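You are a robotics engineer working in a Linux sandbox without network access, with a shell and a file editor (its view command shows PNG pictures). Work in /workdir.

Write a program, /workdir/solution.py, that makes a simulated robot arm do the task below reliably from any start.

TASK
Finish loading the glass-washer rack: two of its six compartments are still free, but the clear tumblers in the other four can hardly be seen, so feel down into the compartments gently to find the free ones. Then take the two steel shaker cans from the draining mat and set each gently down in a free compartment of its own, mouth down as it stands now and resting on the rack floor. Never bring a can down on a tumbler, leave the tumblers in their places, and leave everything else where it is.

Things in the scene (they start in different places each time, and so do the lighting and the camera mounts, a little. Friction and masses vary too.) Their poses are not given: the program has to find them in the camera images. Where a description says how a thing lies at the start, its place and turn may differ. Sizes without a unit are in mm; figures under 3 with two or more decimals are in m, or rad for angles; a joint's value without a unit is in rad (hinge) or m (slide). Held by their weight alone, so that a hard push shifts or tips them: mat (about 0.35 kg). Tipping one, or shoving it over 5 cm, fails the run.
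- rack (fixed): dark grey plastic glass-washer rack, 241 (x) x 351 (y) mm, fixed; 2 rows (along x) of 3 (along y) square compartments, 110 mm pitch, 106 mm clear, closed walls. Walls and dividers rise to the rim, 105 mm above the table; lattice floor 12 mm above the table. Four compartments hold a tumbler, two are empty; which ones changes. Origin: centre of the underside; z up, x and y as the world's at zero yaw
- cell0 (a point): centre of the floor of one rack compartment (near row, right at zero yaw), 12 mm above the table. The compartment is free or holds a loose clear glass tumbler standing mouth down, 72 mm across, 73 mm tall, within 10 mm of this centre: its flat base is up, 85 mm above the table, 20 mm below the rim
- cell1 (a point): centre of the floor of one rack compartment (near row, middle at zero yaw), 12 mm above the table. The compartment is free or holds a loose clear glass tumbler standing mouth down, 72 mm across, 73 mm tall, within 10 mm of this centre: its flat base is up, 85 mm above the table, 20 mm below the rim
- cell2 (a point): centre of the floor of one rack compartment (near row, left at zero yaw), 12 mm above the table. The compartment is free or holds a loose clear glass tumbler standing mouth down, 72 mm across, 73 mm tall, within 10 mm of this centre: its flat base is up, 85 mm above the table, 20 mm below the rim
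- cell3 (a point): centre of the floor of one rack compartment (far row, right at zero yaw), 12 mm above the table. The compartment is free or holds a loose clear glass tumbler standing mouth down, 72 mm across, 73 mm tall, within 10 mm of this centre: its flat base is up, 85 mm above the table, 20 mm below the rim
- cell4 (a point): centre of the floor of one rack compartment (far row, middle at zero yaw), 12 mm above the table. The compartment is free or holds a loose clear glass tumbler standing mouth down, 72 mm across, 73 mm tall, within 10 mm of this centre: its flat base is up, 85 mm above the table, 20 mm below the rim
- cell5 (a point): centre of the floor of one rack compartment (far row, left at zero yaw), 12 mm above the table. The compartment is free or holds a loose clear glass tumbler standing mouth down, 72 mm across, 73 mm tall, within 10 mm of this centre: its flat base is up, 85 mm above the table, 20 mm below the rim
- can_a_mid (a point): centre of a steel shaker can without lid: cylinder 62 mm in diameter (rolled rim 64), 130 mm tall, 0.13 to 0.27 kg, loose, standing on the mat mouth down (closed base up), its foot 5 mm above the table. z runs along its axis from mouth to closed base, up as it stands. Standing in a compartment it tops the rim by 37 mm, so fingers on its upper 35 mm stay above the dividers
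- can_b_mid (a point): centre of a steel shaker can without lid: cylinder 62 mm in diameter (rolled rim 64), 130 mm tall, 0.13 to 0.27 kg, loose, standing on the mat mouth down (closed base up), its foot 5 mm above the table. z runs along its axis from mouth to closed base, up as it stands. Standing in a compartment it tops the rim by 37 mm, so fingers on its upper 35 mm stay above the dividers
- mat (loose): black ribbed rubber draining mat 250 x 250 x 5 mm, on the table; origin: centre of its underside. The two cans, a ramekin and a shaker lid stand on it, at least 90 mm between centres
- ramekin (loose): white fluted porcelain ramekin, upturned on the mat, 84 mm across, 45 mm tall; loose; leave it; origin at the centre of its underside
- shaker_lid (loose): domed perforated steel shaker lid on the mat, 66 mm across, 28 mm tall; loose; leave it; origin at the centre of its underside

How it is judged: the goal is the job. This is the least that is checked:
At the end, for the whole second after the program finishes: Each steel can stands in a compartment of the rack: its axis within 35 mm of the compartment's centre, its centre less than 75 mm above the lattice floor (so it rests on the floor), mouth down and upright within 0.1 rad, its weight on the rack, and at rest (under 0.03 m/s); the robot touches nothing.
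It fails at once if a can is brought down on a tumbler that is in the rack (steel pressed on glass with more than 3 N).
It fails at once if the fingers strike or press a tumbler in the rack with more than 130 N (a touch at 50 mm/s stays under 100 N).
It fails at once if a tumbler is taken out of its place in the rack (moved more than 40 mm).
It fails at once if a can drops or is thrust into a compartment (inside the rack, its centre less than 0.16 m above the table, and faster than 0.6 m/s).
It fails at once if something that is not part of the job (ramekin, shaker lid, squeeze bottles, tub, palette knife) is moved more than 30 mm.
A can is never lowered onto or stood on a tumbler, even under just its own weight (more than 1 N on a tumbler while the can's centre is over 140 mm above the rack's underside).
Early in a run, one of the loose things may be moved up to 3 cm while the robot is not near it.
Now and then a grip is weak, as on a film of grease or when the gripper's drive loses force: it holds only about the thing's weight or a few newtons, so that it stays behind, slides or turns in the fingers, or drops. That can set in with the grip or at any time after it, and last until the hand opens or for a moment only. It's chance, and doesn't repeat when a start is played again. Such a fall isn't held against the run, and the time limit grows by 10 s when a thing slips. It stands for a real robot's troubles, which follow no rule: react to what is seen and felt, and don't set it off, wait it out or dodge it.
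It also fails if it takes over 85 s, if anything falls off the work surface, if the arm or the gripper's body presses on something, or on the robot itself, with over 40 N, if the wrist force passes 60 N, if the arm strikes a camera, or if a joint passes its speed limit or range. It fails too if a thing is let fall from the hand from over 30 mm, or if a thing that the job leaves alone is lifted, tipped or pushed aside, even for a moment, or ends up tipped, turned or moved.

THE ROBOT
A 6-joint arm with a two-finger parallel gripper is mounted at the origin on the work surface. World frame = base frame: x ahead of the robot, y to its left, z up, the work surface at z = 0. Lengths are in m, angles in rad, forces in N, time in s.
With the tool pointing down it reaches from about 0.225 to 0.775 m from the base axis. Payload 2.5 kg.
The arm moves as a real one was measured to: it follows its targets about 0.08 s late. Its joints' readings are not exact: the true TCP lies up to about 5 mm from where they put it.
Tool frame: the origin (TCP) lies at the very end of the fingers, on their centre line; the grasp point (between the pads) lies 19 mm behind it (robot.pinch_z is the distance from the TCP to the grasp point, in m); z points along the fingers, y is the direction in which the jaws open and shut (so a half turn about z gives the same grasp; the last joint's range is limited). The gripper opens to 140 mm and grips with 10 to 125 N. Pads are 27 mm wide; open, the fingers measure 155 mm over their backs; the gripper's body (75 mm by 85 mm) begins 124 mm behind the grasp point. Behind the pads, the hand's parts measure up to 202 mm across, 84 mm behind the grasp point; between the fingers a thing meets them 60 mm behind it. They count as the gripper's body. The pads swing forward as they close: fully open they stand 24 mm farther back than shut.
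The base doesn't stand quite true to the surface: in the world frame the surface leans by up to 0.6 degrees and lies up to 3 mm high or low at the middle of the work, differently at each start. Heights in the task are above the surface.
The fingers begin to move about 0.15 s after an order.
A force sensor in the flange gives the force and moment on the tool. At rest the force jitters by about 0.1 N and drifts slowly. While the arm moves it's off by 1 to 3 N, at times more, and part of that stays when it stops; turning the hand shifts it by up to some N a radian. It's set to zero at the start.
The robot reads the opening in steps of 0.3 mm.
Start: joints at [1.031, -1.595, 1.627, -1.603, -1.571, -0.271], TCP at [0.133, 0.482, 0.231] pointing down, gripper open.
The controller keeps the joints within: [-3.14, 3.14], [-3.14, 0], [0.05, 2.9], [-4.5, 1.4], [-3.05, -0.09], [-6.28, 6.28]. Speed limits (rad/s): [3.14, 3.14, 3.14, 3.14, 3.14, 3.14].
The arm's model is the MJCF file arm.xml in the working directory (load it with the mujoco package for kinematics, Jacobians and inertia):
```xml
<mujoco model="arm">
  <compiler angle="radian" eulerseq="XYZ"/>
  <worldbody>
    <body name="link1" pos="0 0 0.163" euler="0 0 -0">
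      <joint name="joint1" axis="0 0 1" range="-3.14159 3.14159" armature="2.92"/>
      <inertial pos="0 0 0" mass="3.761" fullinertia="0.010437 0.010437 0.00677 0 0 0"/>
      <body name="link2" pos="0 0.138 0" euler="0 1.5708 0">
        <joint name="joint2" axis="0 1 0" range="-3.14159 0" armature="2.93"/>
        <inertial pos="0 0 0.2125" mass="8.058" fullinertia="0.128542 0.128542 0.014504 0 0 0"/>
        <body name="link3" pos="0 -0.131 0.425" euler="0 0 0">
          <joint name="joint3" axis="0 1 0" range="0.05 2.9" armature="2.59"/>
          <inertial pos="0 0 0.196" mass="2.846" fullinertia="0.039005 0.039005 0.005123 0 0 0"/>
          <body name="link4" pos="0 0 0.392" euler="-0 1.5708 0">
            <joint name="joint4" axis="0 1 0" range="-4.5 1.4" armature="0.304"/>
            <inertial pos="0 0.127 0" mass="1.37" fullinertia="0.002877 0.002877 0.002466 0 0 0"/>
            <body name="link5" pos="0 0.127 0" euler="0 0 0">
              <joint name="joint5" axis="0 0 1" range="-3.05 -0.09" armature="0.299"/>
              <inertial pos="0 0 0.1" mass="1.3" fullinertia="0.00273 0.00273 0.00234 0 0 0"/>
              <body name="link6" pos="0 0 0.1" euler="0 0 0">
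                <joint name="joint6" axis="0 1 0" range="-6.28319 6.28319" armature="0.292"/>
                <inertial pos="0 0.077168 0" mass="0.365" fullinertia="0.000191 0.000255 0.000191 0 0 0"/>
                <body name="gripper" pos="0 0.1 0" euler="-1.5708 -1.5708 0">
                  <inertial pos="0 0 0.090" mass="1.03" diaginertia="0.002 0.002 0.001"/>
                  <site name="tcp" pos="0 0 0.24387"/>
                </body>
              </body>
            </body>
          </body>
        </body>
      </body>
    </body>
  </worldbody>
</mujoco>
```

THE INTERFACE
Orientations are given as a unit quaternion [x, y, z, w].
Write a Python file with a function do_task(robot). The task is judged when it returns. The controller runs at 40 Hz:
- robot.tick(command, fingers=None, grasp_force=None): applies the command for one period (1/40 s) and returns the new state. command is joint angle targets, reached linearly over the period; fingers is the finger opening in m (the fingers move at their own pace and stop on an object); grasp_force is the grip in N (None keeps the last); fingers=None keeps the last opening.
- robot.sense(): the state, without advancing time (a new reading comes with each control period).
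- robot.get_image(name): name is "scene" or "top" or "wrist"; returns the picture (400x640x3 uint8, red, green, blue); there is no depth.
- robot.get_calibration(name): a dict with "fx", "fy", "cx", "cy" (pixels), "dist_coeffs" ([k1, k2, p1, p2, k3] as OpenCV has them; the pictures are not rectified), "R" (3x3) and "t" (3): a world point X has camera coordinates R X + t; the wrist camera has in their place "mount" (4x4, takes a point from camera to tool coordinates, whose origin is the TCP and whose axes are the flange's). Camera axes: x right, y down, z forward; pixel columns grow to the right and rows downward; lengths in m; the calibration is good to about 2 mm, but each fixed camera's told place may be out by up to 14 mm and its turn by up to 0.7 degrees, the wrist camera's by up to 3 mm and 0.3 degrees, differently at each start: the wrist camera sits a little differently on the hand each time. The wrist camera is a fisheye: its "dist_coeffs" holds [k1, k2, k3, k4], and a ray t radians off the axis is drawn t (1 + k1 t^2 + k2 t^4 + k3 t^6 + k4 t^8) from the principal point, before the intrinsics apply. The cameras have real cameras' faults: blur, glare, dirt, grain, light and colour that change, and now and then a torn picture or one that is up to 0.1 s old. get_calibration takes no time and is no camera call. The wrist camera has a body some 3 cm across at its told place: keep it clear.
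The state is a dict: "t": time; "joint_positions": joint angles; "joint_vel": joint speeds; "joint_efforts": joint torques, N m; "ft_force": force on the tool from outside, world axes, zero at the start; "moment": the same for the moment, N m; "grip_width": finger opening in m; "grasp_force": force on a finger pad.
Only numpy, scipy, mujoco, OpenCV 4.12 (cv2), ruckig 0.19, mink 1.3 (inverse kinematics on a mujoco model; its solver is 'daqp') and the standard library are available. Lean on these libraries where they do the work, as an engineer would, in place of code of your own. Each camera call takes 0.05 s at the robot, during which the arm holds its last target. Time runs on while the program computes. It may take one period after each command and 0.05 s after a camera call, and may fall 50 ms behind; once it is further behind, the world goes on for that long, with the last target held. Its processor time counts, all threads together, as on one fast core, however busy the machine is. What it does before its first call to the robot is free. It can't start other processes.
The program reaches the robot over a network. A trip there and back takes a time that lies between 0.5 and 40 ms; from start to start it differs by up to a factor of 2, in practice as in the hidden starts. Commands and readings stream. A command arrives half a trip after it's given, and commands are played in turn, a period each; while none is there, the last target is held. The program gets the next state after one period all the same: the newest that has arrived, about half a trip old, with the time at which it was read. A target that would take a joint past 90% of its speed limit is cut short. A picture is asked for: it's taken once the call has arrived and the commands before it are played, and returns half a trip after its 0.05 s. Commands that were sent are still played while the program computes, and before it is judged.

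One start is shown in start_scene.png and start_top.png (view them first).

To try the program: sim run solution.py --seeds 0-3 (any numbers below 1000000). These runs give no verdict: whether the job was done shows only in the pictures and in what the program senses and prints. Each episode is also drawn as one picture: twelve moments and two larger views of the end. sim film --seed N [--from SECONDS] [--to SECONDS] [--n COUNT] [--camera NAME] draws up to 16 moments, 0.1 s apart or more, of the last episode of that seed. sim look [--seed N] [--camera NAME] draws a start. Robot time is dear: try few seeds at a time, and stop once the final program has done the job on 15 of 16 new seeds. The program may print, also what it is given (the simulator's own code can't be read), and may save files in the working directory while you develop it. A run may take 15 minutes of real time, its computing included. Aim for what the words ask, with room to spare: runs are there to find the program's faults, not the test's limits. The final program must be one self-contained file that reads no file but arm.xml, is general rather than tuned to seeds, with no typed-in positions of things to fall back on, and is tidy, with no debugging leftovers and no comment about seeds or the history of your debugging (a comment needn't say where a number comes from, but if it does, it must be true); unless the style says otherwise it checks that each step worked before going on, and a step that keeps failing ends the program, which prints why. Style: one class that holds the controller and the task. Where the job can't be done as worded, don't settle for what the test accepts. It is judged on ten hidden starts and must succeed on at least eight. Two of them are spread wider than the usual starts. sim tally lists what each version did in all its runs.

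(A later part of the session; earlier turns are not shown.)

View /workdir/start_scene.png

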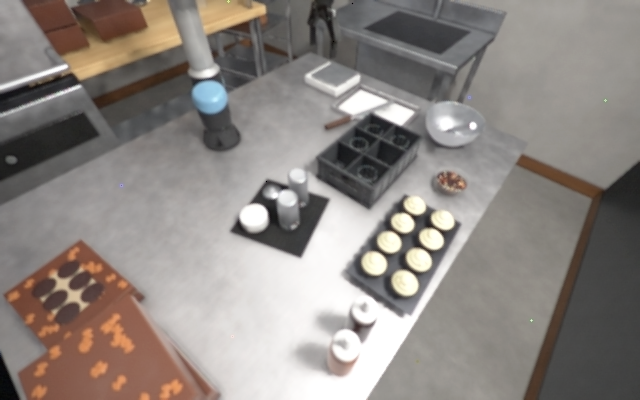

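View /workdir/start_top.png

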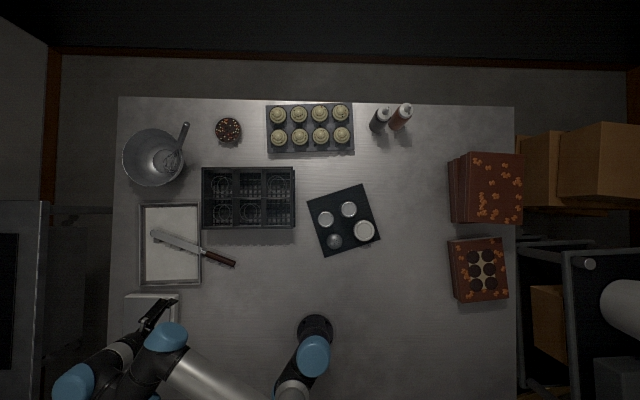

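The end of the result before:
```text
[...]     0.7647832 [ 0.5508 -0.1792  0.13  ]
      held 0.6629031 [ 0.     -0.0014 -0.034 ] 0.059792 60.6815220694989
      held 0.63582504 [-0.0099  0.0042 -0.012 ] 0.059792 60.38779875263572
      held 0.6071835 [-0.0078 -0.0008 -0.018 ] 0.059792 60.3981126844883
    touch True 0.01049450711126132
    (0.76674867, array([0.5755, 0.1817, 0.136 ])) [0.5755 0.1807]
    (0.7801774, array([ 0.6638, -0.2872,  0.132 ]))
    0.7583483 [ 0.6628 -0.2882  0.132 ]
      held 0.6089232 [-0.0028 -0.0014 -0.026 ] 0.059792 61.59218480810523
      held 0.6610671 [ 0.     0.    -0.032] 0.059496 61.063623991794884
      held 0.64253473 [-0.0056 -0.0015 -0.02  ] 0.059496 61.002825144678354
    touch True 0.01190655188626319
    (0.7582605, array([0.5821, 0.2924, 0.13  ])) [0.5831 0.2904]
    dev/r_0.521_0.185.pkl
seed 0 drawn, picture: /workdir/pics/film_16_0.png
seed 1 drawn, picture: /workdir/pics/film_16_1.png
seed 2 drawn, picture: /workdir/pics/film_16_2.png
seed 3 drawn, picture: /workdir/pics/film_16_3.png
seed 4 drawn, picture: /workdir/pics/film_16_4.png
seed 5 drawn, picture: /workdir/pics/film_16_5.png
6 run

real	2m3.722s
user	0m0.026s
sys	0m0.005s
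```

```bash
cd /workdir; cat > dev/show.py <<'E'
import cv2,numpy as np,pickle,sys
np.set_printoptions(precision=4,suppress=True,linewidth=170)
p,l=pickle.load(open(sys.argv[1],'rb'));a,b,n=map(float,sys.argv[2:5])
for x in [x for x in l if a<x[1]<b][::int(n)]: print(x[0][:30].ljust(30),' '.join('%8.4f'%v for v in np.array(x[1:])[[0,3,4,5,6,7,8,9,10,11]]))
E
python dev/show.py dev/r_0.507_0.278.pkl 32.5 37.5 2; echo; python dev/show.py dev/r_0.507_0.278.pkl 21.5 31 4
python -c "
import cv2,numpy as np,pickle,glob
o=[]
for f in ['0.507_0.278','0.517_0.177','0.521_0.185']:
    p,l=pickle.load(open('dev/r_%s.pkl'%f,'rb'));im=[x[2][0][0][:,:,::-1] for x in p]
    o.append(np.hstack([im[i] for i in (5,7,9)]))
    if '278' in f:o.append(np.hstack([im[i] for i in (11,12,14)]))
cv2.imwrite('dev/m.png',np.vstack(o))"
```

View /workdir/dev/m.png

View /workdir/pics/film_16_1.png

```text
move                            32.5250   0.1900   0.5276   0.0631   0.1901  -0.1763  -3.7215  -1.3043   0.1400   0.0000
move                            32.5750   0.1900   0.5353   0.0412   0.1901   2.9829  -3.5836  -1.0752   0.1400   0.0000
move                            32.6250   0.1900   0.5420   0.0220   0.1900   1.1527  -4.0662  -0.4291   0.1400   0.0000
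move                            32.6750   0.1900   0.5475   0.0061   0.1899   2.8705  -3.0384   0.4778   0.1400   0.0000
move                            32.7250   0.1900   0.5517  -0.0063   0.1899   2.0812  -2.8627  -0.2068   0.1400   0.0000
move                            32.7750   0.1900   0.5548  -0.0151   0.1898   1.2108  -2.2290   0.5391   0.1400   0.0000
move                            32.8250   0.1900   0.5566  -0.0204   0.1899   0.5604  -1.8652   0.4681   0.1400   0.0000
hold<look                       32.8750   0.1900   0.5574  -0.0228   0.1898   0.5096  -1.6400  -0.4409   0.1400   0.0000
hold<look                       32.9250   0.1900   0.5577  -0.0234   0.1899   0.6323  -0.9571  -0.1508   0.1400   0.0000
hold<look                       32.9750   0.1900   0.5577  -0.0235   0.1899   0.4799  -0.7383  -0.3592   0.1400   0.0000
hold<look                       33.0250   0.1900   0.5577  -0.0234   0.1900   0.4302  -0.1757  -0.0736   0.1400   0.0000
hold<look                       33.0750   0.1900   0.5577  -0.0234   0.1900   0.4576  -0.2791  -0.3397   0.1400   0.0000
hold<look                       33.1250   0.1900   0.5577  -0.0234   0.1900   0.3136  -0.1980  -0.2074   0.1400   0.0000
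look                            33.3500   0.1900   0.5577  -0.0233   0.1900   0.5785  -0.5354  -0.2690   0.1400   0.0000
move                            33.5667   0.1900   0.5577  -0.0233   0.1900   0.7435  -0.4412  -0.1884   0.1400   0.0000
move                            33.6167   0.1889   0.5577  -0.0233   0.1900   0.4443  -0.1852  -0.0679   0.1400   0.0000
move                            33.6667   0.1852   0.5578  -0.0234   0.1894   0.9250  -0.2656   0.2026   0.1400   0.0000
move                            33.7167   0.1781   0.5579  -0.0234   0.1871   1.5393   0.0163   1.2964   0.1320   0.0000
move                            33.7667   0.1694   0.5579  -0.0234   0.1819   1.6403  -1.3175   1.3882   0.1199   0.0000
move                            33.8167   0.1609   0.5576  -0.0234   0.1743  -0.3355   0.2414   0.6334   0.1107   0.0000
move                            33.8667   0.1546   0.5572  -0.0234   0.1659   0.0428   0.5920  -0.6780   0.1101   0.0000
move                            33.9167   0.1516   0.5568  -0.0233   0.1584   0.9830  -0.7619  -2.4215   0.1101   0.0000
move                            33.9667   0.1510   0.5564  -0.0233   0.1535   0.6313  -0.5018  -1.6438   0.1101   0.0000
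move<move_z                     34.0167   0.1510   0.5564  -0.0233   0.1514   0.3021  -1.1555  -0.8581   0.1101   0.0000
move<move_z                     34.0667   0.1499   0.5565  -0.0233   0.1509   0.4549  -0.9945  -0.1586   0.1101   0.0000
move<move_z                     34.1167   0.1465   0.5567  -0.0233   0.1503   0.8946  -1.0584   0.9733   0.1101   0.0000
move<move_z                     34.1667   0.1417   0.5569  -0.0234   0.1482   0.6815  -1.1260   0.6777   0.1101   0.0000
move<move_z                     34.2167   0.1367   0.5569  -0.0234   0.1444   1.0803  -0.8030   0.4294   0.1101   0.0000
move<move_z                     34.2667   0.1317   0.5569  -0.0234   0.1395   0.8909  -1.1153  -0.3420   0.1101   0.0000
move<move_z                     34.3167   0.1267   0.5568  -0.0233   0.1345   1.2489  -1.0069  -0.7598   0.1101   0.0000
move<move_z                     34.3667   0.1217   0.5567  -0.0233   0.1295   0.0970  -1.3763  -0.4859   0.1101   0.0000
move<move_z                     34.4167   0.1167   0.5567  -0.0233   0.1245   0.1288  -0.7253  -0.9781   0.1101   0.0000
move<move_z                     34.4667   0.1117   0.5567  -0.0233   0.1195   0.3357  -0.6126  -0.0548   0.1101   0.0000
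move<move_z                     34.5167   0.1068   0.5567  -0.0233   0.1145   0.6146  -0.0473   0.5768   0.1101   0.0000
move<move_z                     34.5667   0.1032   0.5567  -0.0233   0.1096   0.9399  -1.3370  -0.9163   0.1101   0.0000
move<move_z                     34.6167   0.1021   0.5566  -0.0233   0.1053   1.1278  -0.8954  -1.2989   0.1101   0.0000
move<move_z                     34.6667   0.1020   0.5565  -0.0233   0.1028   0.7102  -0.6129  -0.7947   0.1101   0.0000
hold<set_fingers                34.7167   0.1020   0.5565  -0.0233   0.1020   0.5911  -0.8331  -0.5927   0.1101   0.0000
hold<set_fingers                34.7667   0.1020   0.5566  -0.0233   0.1019   0.2941  -0.8344  -0.3104   0.1101   0.0000
hold<set_fingers                34.8167   0.1020   0.5567  -0.0233   0.1019   0.5812  -0.8048  -0.0413   0.1101   0.0000
hold<set_fingers                34.8667   0.1020   0.5567  -0.0233   0.1020   0.6036  -0.9583  -0.1994   0.1021   0.0000
hold<set_fingers                34.9167   0.1020   0.5567  -0.0233   0.1020   0.8132  -0.8636  -0.0744   0.0897   0.0000
hold<set_fingers                34.9667   0.1020   0.5567  -0.0233   0.1020   0.4824  -0.6805  -0.1891   0.0773   0.0000
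hold<set_fingers                35.0167   0.1020   0.5567  -0.0233   0.1020   0.5122  -0.8289  -0.1367   0.0648   0.0076
hold<set_fingers                35.0667   0.1020   0.5571  -0.0235   0.1025   0.7147  -0.1424   6.2805   0.0595  60.0326
hold<set_fingers                35.1167   0.1020   0.5570  -0.0235   0.1025   0.1137  -1.2333   6.0038   0.0595  60.0145
hold<look<held                  35.1667   0.1020   0.5570  -0.0235   0.1025  -0.0134  -1.0802   5.7236   0.0595  60.0202
hold<look<held                  35.2167   0.1020   0.5571  -0.0235   0.1025   0.7418  -2.3985   3.3793   0.0595  60.4599
hold<look<held                  35.2667   0.1020   0.5570  -0.0236   0.1025   0.3917  -1.6973   4.1012   0.0595  60.4795
hold<look<held                  35.3167   0.1020   0.5569  -0.0235   0.1023   0.8887  -1.2055   0.7668   0.0610  19.8642
hold<look<held                  35.3667   0.1020   0.5569  -0.0235   0.1022   1.2543  -1.3429   1.3117   0.0613  16.4351
hold<look<held                  35.4167   0.1020   0.5569  -0.0235   0.1022   0.5127  -1.3711   1.0865   0.0613  16.0150
look<held                       35.6500   0.1020   0.5569  -0.0235   0.1022   0.5400  -1.2641   1.0817   0.0613  15.9488
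move<move_z                     35.7833   0.1023   0.5569  -0.0235   0.1022   0.5264  -1.2961   1.1507   0.0613  15.9550
move<move_z                     35.8333   0.1045   0.5568  -0.0235   0.1023   1.1373  -1.4574  -1.6144   0.0613  15.7807
move<move_z                     35.8833   0.1101   0.5565  -0.0234   0.1034   0.7694  -0.9851  -2.6073   0.0613  15.3879
move<move_z                     35.9333   0.1195   0.5563  -0.0233   0.1071   0.1996  -0.1736  -2.7775   0.0613  14.2245
move<move_z                     35.9833   0.1323   0.5562  -0.0233   0.1143   0.5313  -0.8607  -2.3628   0.0613  12.0220
move<move_z                     36.0333   0.1470   0.5562  -0.0232   0.1250   0.7710   0.2921  -2.4533   0.0613   8.3893
move<move_z                     36.0833   0.1620   0.5564  -0.0232   0.1385   0.5261   1.5209  -0.0033   0.0524   0.0000
move<move_z                     36.1333   0.1770   0.5567  -0.0233   0.1534   0.9232   0.1003  -0.5196   0.0326   0.0000
move<move_z                     36.1833   0.1920   0.5568  -0.0233   0.1685   0.9263   1.2800   0.1719   0.0121   0.0000
move<move_z                     36.2333   0.2070   0.5569  -0.0234   0.1835   0.6705  -0.2278  -0.3670   0.0006   0.0000
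move<move_z                     36.2833   0.2220   0.5569  -0.0234   0.1986   1.0048   0.1920   0.0409   0.0000   0.0000
move<move_z                     36.3333   0.2370   0.5569  -0.0234   0.2136   0.2629   0.1623  -0.1442   0.0000   0.0000
move<move_z                     36.3833   0.2513   0.5569  -0.0234   0.2286   0.7991  -0.6889  -1.3750   0.0000   0.0000
move<move_z                     36.4333   0.2630   0.5569  -0.0234   0.2432  -0.7728  -1.6823  -0.1304   0.0000   0.0000
move<move_z                     36.4833   0.2712   0.5570  -0.0234   0.2563   0.1874  -2.6778   2.2152   0.0000   0.0000
move<move_z                     36.5333   0.2756   0.5571  -0.0235   0.2665   1.0191  -1.3123   1.5254   0.0000   0.0000
move<move_z                     36.5833   0.2769   0.5571  -0.0234   0.2730  -0.6822  -1.2449   1.9455   0.0000   0.0000
move<move_z                     36.6333   0.2770   0.5571  -0.0234   0.2761   0.0343  -0.9881   1.3717   0.0000   0.0000
hold<look<held                  36.6833   0.2770   0.5569  -0.0234   0.2770   0.1356  -0.5392   0.1393   0.0000   0.0000
hold<look<held                  36.7333   0.2770   0.5568  -0.0234   0.2771   0.4415  -0.8625  -0.3455   0.0000   0.0000
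hold<look<held                  36.7833   0.2770   0.5568  -0.0234   0.2771   0.3243  -0.9671  -0.3749   0.0000   0.0000
hold<look<held                  36.8333   0.2770   0.5567  -0.0233   0.2770   0.1184  -0.9175  -0.1844   0.0000   0.0000
hold<look<held                  36.8833   0.2770   0.5567  -0.0233   0.2770   0.3706  -1.0763  -0.3599   0.0000   0.0000
hold<look<held                  36.9333   0.2770   0.5567  -0.0233   0.2770   0.1382  -0.9562  -0.3086   0.0000   0.0000
move                            37.2500   0.2770   0.5567  -0.0233   0.2770   0.3703  -0.8292  -0.4233   0.0000   0.0000
move                            37.3000   0.2770   0.5567  -0.0232   0.2770   0.4370  -0.8536  -0.3131   0.0000   0.0000
move                            37.3500   0.2770   0.5568  -0.0227   0.2770   0.5956  -1.7146   0.1693   0.0000   0.0000
move                            37.4000   0.2770   0.5568  -0.0203   0.2770   1.5734  -2.5742   0.1300   0.0000   0.0000
move                            37.4500   0.2770   0.5571  -0.0148   0.2769   1.3965  -3.3280   0.8556   0.0000   0.0000

move<move_z                     21.5250   0.1032   0.4577  -0.0994   0.1110   0.2602  -1.0986  -0.0866   0.1101   0.0000
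move<move_z                     21.6250   0.0964   0.4576  -0.0993   0.1013   0.4050  -0.8161  -0.5030   0.1101   0.0000
set_fingers                     21.7250   0.0960   0.4575  -0.0993   0.0964   0.7128  -0.7797   0.0448   0.1101   0.0000
hold<set_fingers                21.8250   0.0960   0.4576  -0.0993   0.0959   0.6057  -0.9864   0.1875   0.1101   0.0000
hold<set_fingers                21.9250   0.0960   0.4577  -0.0994   0.0960   0.4600  -0.7049  -0.1184   0.0959   0.0000
hold<set_fingers                22.0250   0.0960   0.4577  -0.0993   0.0960   0.3503  -0.5923  -0.0994   0.0710   0.0000
hold<set_fingers                22.1250   0.0960   0.4580  -0.0995   0.0964  -0.3153  -0.9306   7.1698   0.0598  59.6241
hold<look<held                  22.2250   0.0960   0.4580  -0.0995   0.0965  -0.5467  -0.8647   7.0252   0.0598  59.6253
hold<look<held                  22.3250   0.0960   0.4580  -0.0995   0.0965  -0.3577  -0.7341   7.0925   0.0598  59.6251
hold<look<held                  22.4250   0.0960   0.4580  -0.0995   0.0965  -0.5702  -0.8223   6.8415   0.0598  59.6251
move<move_z                     22.7833   0.0960   0.4580  -0.0995   0.0965  -0.3240  -1.0015   7.1621   0.0598  59.6259
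move<move_z                     22.8833   0.1008   0.4577  -0.0994   0.0968   0.0928  -0.7767  -3.9008   0.0598  60.4585
move<move_z                     22.9833   0.1196   0.4571  -0.0990   0.1042   0.7216  -0.7251  -5.2509   0.0598  60.4919
move<move_z                     23.0833   0.1485   0.4573  -0.0991   0.1255  -0.7412   0.0911  -4.5462   0.0598  60.4907
move<move_z                     23.1833   0.1785   0.4577  -0.0993   0.1548   0.8822  -0.9092  -0.8912   0.0598  60.4813
move<move_z                     23.2833   0.2085   0.4578  -0.0994   0.1849   1.2188  -0.6245  -2.5706   0.0598  60.4803
move<move_z                     23.3833   0.2385   0.4578  -0.0994   0.2149   1.3243  -0.9028  -2.5108   0.0598  60.4808
move<move_z                     23.4833   0.2640   0.4579  -0.0994   0.2444   0.5990   0.2662  -2.3195   0.0598  60.4735
move<move_z                     23.5833   0.2758   0.4580  -0.0995   0.2670   0.2995  -1.1952  -1.5478   0.0598  60.4647
move<move_z                     23.6833   0.2770   0.4580  -0.0995   0.2761   0.3166  -0.9214  -1.4538   0.0598  60.4708
hold<look<held                  23.7833   0.2770   0.4577  -0.0993   0.2769   0.2181  -0.6094  -2.8748   0.0598  60.4805
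hold<look<held                  23.8833   0.2770   0.4576  -0.0993   0.2768   0.1449  -0.4505  -2.6707   0.0598  60.4809
hold<look<held                  23.9833   0.2770   0.4576  -0.0993   0.2768   0.3743  -0.8302  -2.5259   0.0598  60.4815
move                            24.3333   0.2770   0.4576  -0.0992   0.2768   0.1537  -0.6590  -2.6949   0.0598  60.4809
move                            24.4333   0.2770   0.4576  -0.0962   0.2767  -0.3871  -3.6065  -2.1799   0.0598  60.4936
move                            24.5333   0.2770   0.4574  -0.0816   0.2766   0.0978  -3.4077  -2.2535   0.0598  60.5006
move                            24.6333   0.2770   0.4571  -0.0521   0.2767   0.6179  -3.7875  -2.1387   0.0598  60.5019
move                            24.7333   0.2770   0.4566  -0.0088   0.2768   0.7433  -3.3183  -2.0677   0.0598  60.4995
move                            24.8333   0.2770   0.4559   0.0407   0.2768   0.9038  -0.6665  -3.6714   0.0598  60.5055
move                            24.9333   0.2770   0.4551   0.0907   0.2769   1.5889  -1.3520  -1.5758   0.0598  60.5063
move                            25.0333   0.2770   0.4543   0.1407   0.2770   2.3886  -0.4171  -0.9296   0.0598  60.5083
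move                            25.1333   0.2770   0.4534   0.1901   0.2770   1.2762   1.0612  -3.4172   0.0598  60.5121
move                            25.2333   0.2770   0.4526   0.2325   0.2769   1.2990   2.0845  -3.4163   0.0598  60.5261
move                            25.3333   0.2770   0.4519   0.2611   0.2768   0.5940   1.0861  -1.2791   0.0598  60.5305
move                            25.4333   0.2770   0.4516   0.2747   0.2767   0.3073   1.2260  -2.1175   0.0598  60.5318
hold<look<held                  25.5333   0.2770   0.4516   0.2773   0.2767   0.5850  -0.9364  -2.9595   0.0598  60.5355
hold<look<held                  25.6333   0.2770   0.4516   0.2773   0.2768   0.5754  -1.2110  -2.8818   0.0598  60.5359
hold<look<held                  25.7333   0.2770   0.4517   0.2772   0.2768   0.1204  -1.1859  -2.7353   0.0598  60.5358
move<move_z                     26.0833   0.2767   0.4517   0.2772   0.2768   0.2154  -0.8387  -2.8559   0.0598  60.5355
move<move_z                     26.1833   0.2692   0.4518   0.2772   0.2753   0.9634  -0.4931  -0.9798   0.0598  60.5256
move<move_z                     26.2833   0.2545   0.4520   0.2773   0.2658   0.8762  -0.2858  -1.7262   0.0598  60.5298
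move<move_z                     26.3833   0.2395   0.4518   0.2772   0.2511   2.0234  -1.8184  -3.1669   0.0598  60.5336
move<move_z                     26.4833   0.2245   0.4517   0.2772   0.2360   0.8275  -1.3680  -2.8912   0.0598  60.5334
move<move_z                     26.5833   0.2095   0.4517   0.2772   0.2210  -0.2336  -1.1212  -1.8337   0.0598  60.5339
move<move_z                     26.6833   0.1945   0.4517   0.2772   0.2060   0.4006  -0.6264  -2.7429   0.0598  60.5339
move<move_z                     26.7833   0.1795   0.4517   0.2772   0.1910   1.3027  -0.0914  -2.6669   0.0598  60.5339
move<move_z                     26.8833   0.1645   0.4517   0.2772   0.1760   1.0593  -0.6244  -2.5551   0.0598  60.5337
move<move_z                     26.9833   0.1509   0.4517   0.2772   0.1611   0.8949  -1.3173  -3.6984   0.0598  60.5357
move<move_z                     27.0833   0.1470   0.4513   0.2771   0.1495   0.2852  -1.1283  -4.4264   0.0598  60.5286
hold<lower                      27.1833   0.1470   0.4514   0.2771   0.1467   0.4101  -1.1754  -3.2149   0.0598  60.5182
hold<lower                      27.2833   0.1470   0.4516   0.2772   0.1467   0.3046  -0.9516  -2.6316   0.0598  60.5155
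hold<lower                      27.3833   0.1470   0.4516   0.2772   0.1468   0.6136  -0.9244  -2.4734   0.0598  60.5158
move<move_z<lower               27.4833   0.1467   0.4516   0.2772   0.1468   0.4530  -1.1839  -2.4163   0.0598  60.5154
move<move_z<lower               27.5833   0.1448   0.4517   0.2772   0.1460   0.7240  -1.1637  -3.1306   0.0598  60.5139
move<move_z<lower               27.6833   0.1428   0.4516   0.2772   0.1441   0.4923  -1.6602  -2.3978   0.0598  60.5155
move<move_z<lower               27.7833   0.1408   0.4516   0.2772   0.1421   0.2164  -1.2834  -2.5481   0.0598  60.5161
move<move_z<lower               27.8833   0.1388   0.4516   0.2772   0.1401   0.4924  -0.8639  -2.3554   0.0598  60.5159
move<move_z<lower               27.9833   0.1368   0.4516   0.2772   0.1381   0.8317  -1.2390  -2.8279   0.0598  60.5160
move<move_z<lower               28.0833   0.1348   0.4516   0.2772   0.1361   0.6403  -1.0036  -2.6863   0.0598  60.5160
move<move_z<lower               28.1833   0.1328   0.4516   0.2772   0.1341   0.8778  -0.9834  -2.8889   0.0598  60.5160
move<move_z<lower               28.2833   0.1308   0.4516   0.2772   0.1321   0.6579  -0.9916  -2.4277   0.0598  60.5161
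move<move_z<lower               28.3833   0.1288   0.4516   0.2772   0.1301   0.4940  -0.8612  -2.3026   0.0598  60.5162
move<move_z<lower               28.4833   0.1268   0.4516   0.2772   0.1281   0.4745  -0.4000  -2.3792   0.0598  60.5161
move<move_z<lower               28.5833   0.1248   0.4516   0.2772   0.1261   0.5186  -0.7247  -2.8979   0.0598  60.5160
move<move_z<lower               28.6833   0.1228   0.4516   0.2772   0.1241   0.3681  -0.4350  -2.4424   0.0598  60.5160
move<move_z<lower               28.7833   0.1208   0.4516   0.2772   0.1221   0.4254  -0.4472  -1.8504   0.0598  60.5161
move<move_z<lower               28.8833   0.1188   0.4516   0.2772   0.1201   0.7347  -0.5255  -2.8506   0.0598  60.5161
move<move_z<lower               28.9833   0.1168   0.4516   0.2772   0.1181   0.4701  -1.1306  -2.3586   0.0598  60.5157
move<move_z<lower               29.0833   0.1148   0.4516   0.2772   0.1161   0.5573  -1.0200  -2.3035   0.0598  60.5155
move<move_z<lower               29.1833   0.1128   0.4516   0.2772   0.1141   0.1966  -0.4758  -2.7253   0.0598  60.5159
move<move_z<lower               29.2833   0.1108   0.4516   0.2772   0.1121   0.2411  -0.7670  -2.1453   0.0598  60.5159
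move<move_z<lower               29.3833   0.1088   0.4516   0.2772   0.1101   0.3539  -0.6394  -1.8581   0.0598  60.5159
move<move_z<lower               29.4833   0.1068   0.4516   0.2772   0.1081   0.5924  -0.3728  -2.2316   0.0598  60.5163
move<move_z<lower               29.5833   0.1048   0.4516   0.2772   0.1061   0.6615  -0.5003  -2.4888   0.0598  60.5160
move<move_z<lower               29.6833   0.1030   0.4521   0.2774   0.1048  -3.1301  -2.5755  20.0184   0.0598  62.2582
hold<set_fingers                29.7833   0.1029   0.4526   0.2776   0.1047  -4.1035  -2.9358  26.5141   0.0598  62.7600
hold<set_fingers                29.8833   0.1029   0.4526   0.2776   0.1046   0.8331  -1.0300   2.7016   0.0622   6.8447
hold<set_fingers                29.9833   0.1029   0.4518   0.2772   0.1031   0.4695  -1.0060  -0.0993   0.0861   0.0000
hold<set_fingers                30.0833   0.1029   0.4518   0.2772   0.1030   0.6256  -0.5617  -0.2324   0.0900   0.0000
hold<set_fingers                30.1833   0.1029   0.4518   0.2772   0.1030   0.5919  -0.7688   0.0657   0.0900   0.0000
move<move_z                     30.2833   0.1054   0.4517   0.2772   0.1031   0.4793  -1.0068  -0.2198   0.0900   0.0000
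move<move_z                     30.3833   0.1204   0.4514   0.2771   0.1081  -0.0601  -1.4727  -2.2686   0.0900   0.0000
move<move_z                     30.4833   0.1476   0.4514   0.2771   0.1261   0.1785  -2.0451  -3.6938   0.0900   0.0000
move<move_z                     30.5833   0.1742   0.4518   0.2772   0.1537   1.1463  -2.1213   0.1920   0.0900   0.0000
move<move_z                     30.6833   0.1880   0.4522   0.2774   0.1779   0.9584  -0.7821   1.3414   0.0900   0.0000
move<move_z                     30.7833   0.1900   0.4522   0.2774   0.1888   0.7394  -0.6816   1.4854   0.0900   0.0000
hold                            30.8833   0.1900   0.4519   0.2773   0.1901   0.5918  -0.9231  -0.1057   0.0900   0.0000
hold                            30.9833   0.1900   0.4518   0.2773   0.1900   0.1780  -0.8021  -0.0091   0.0980   0.0000
```

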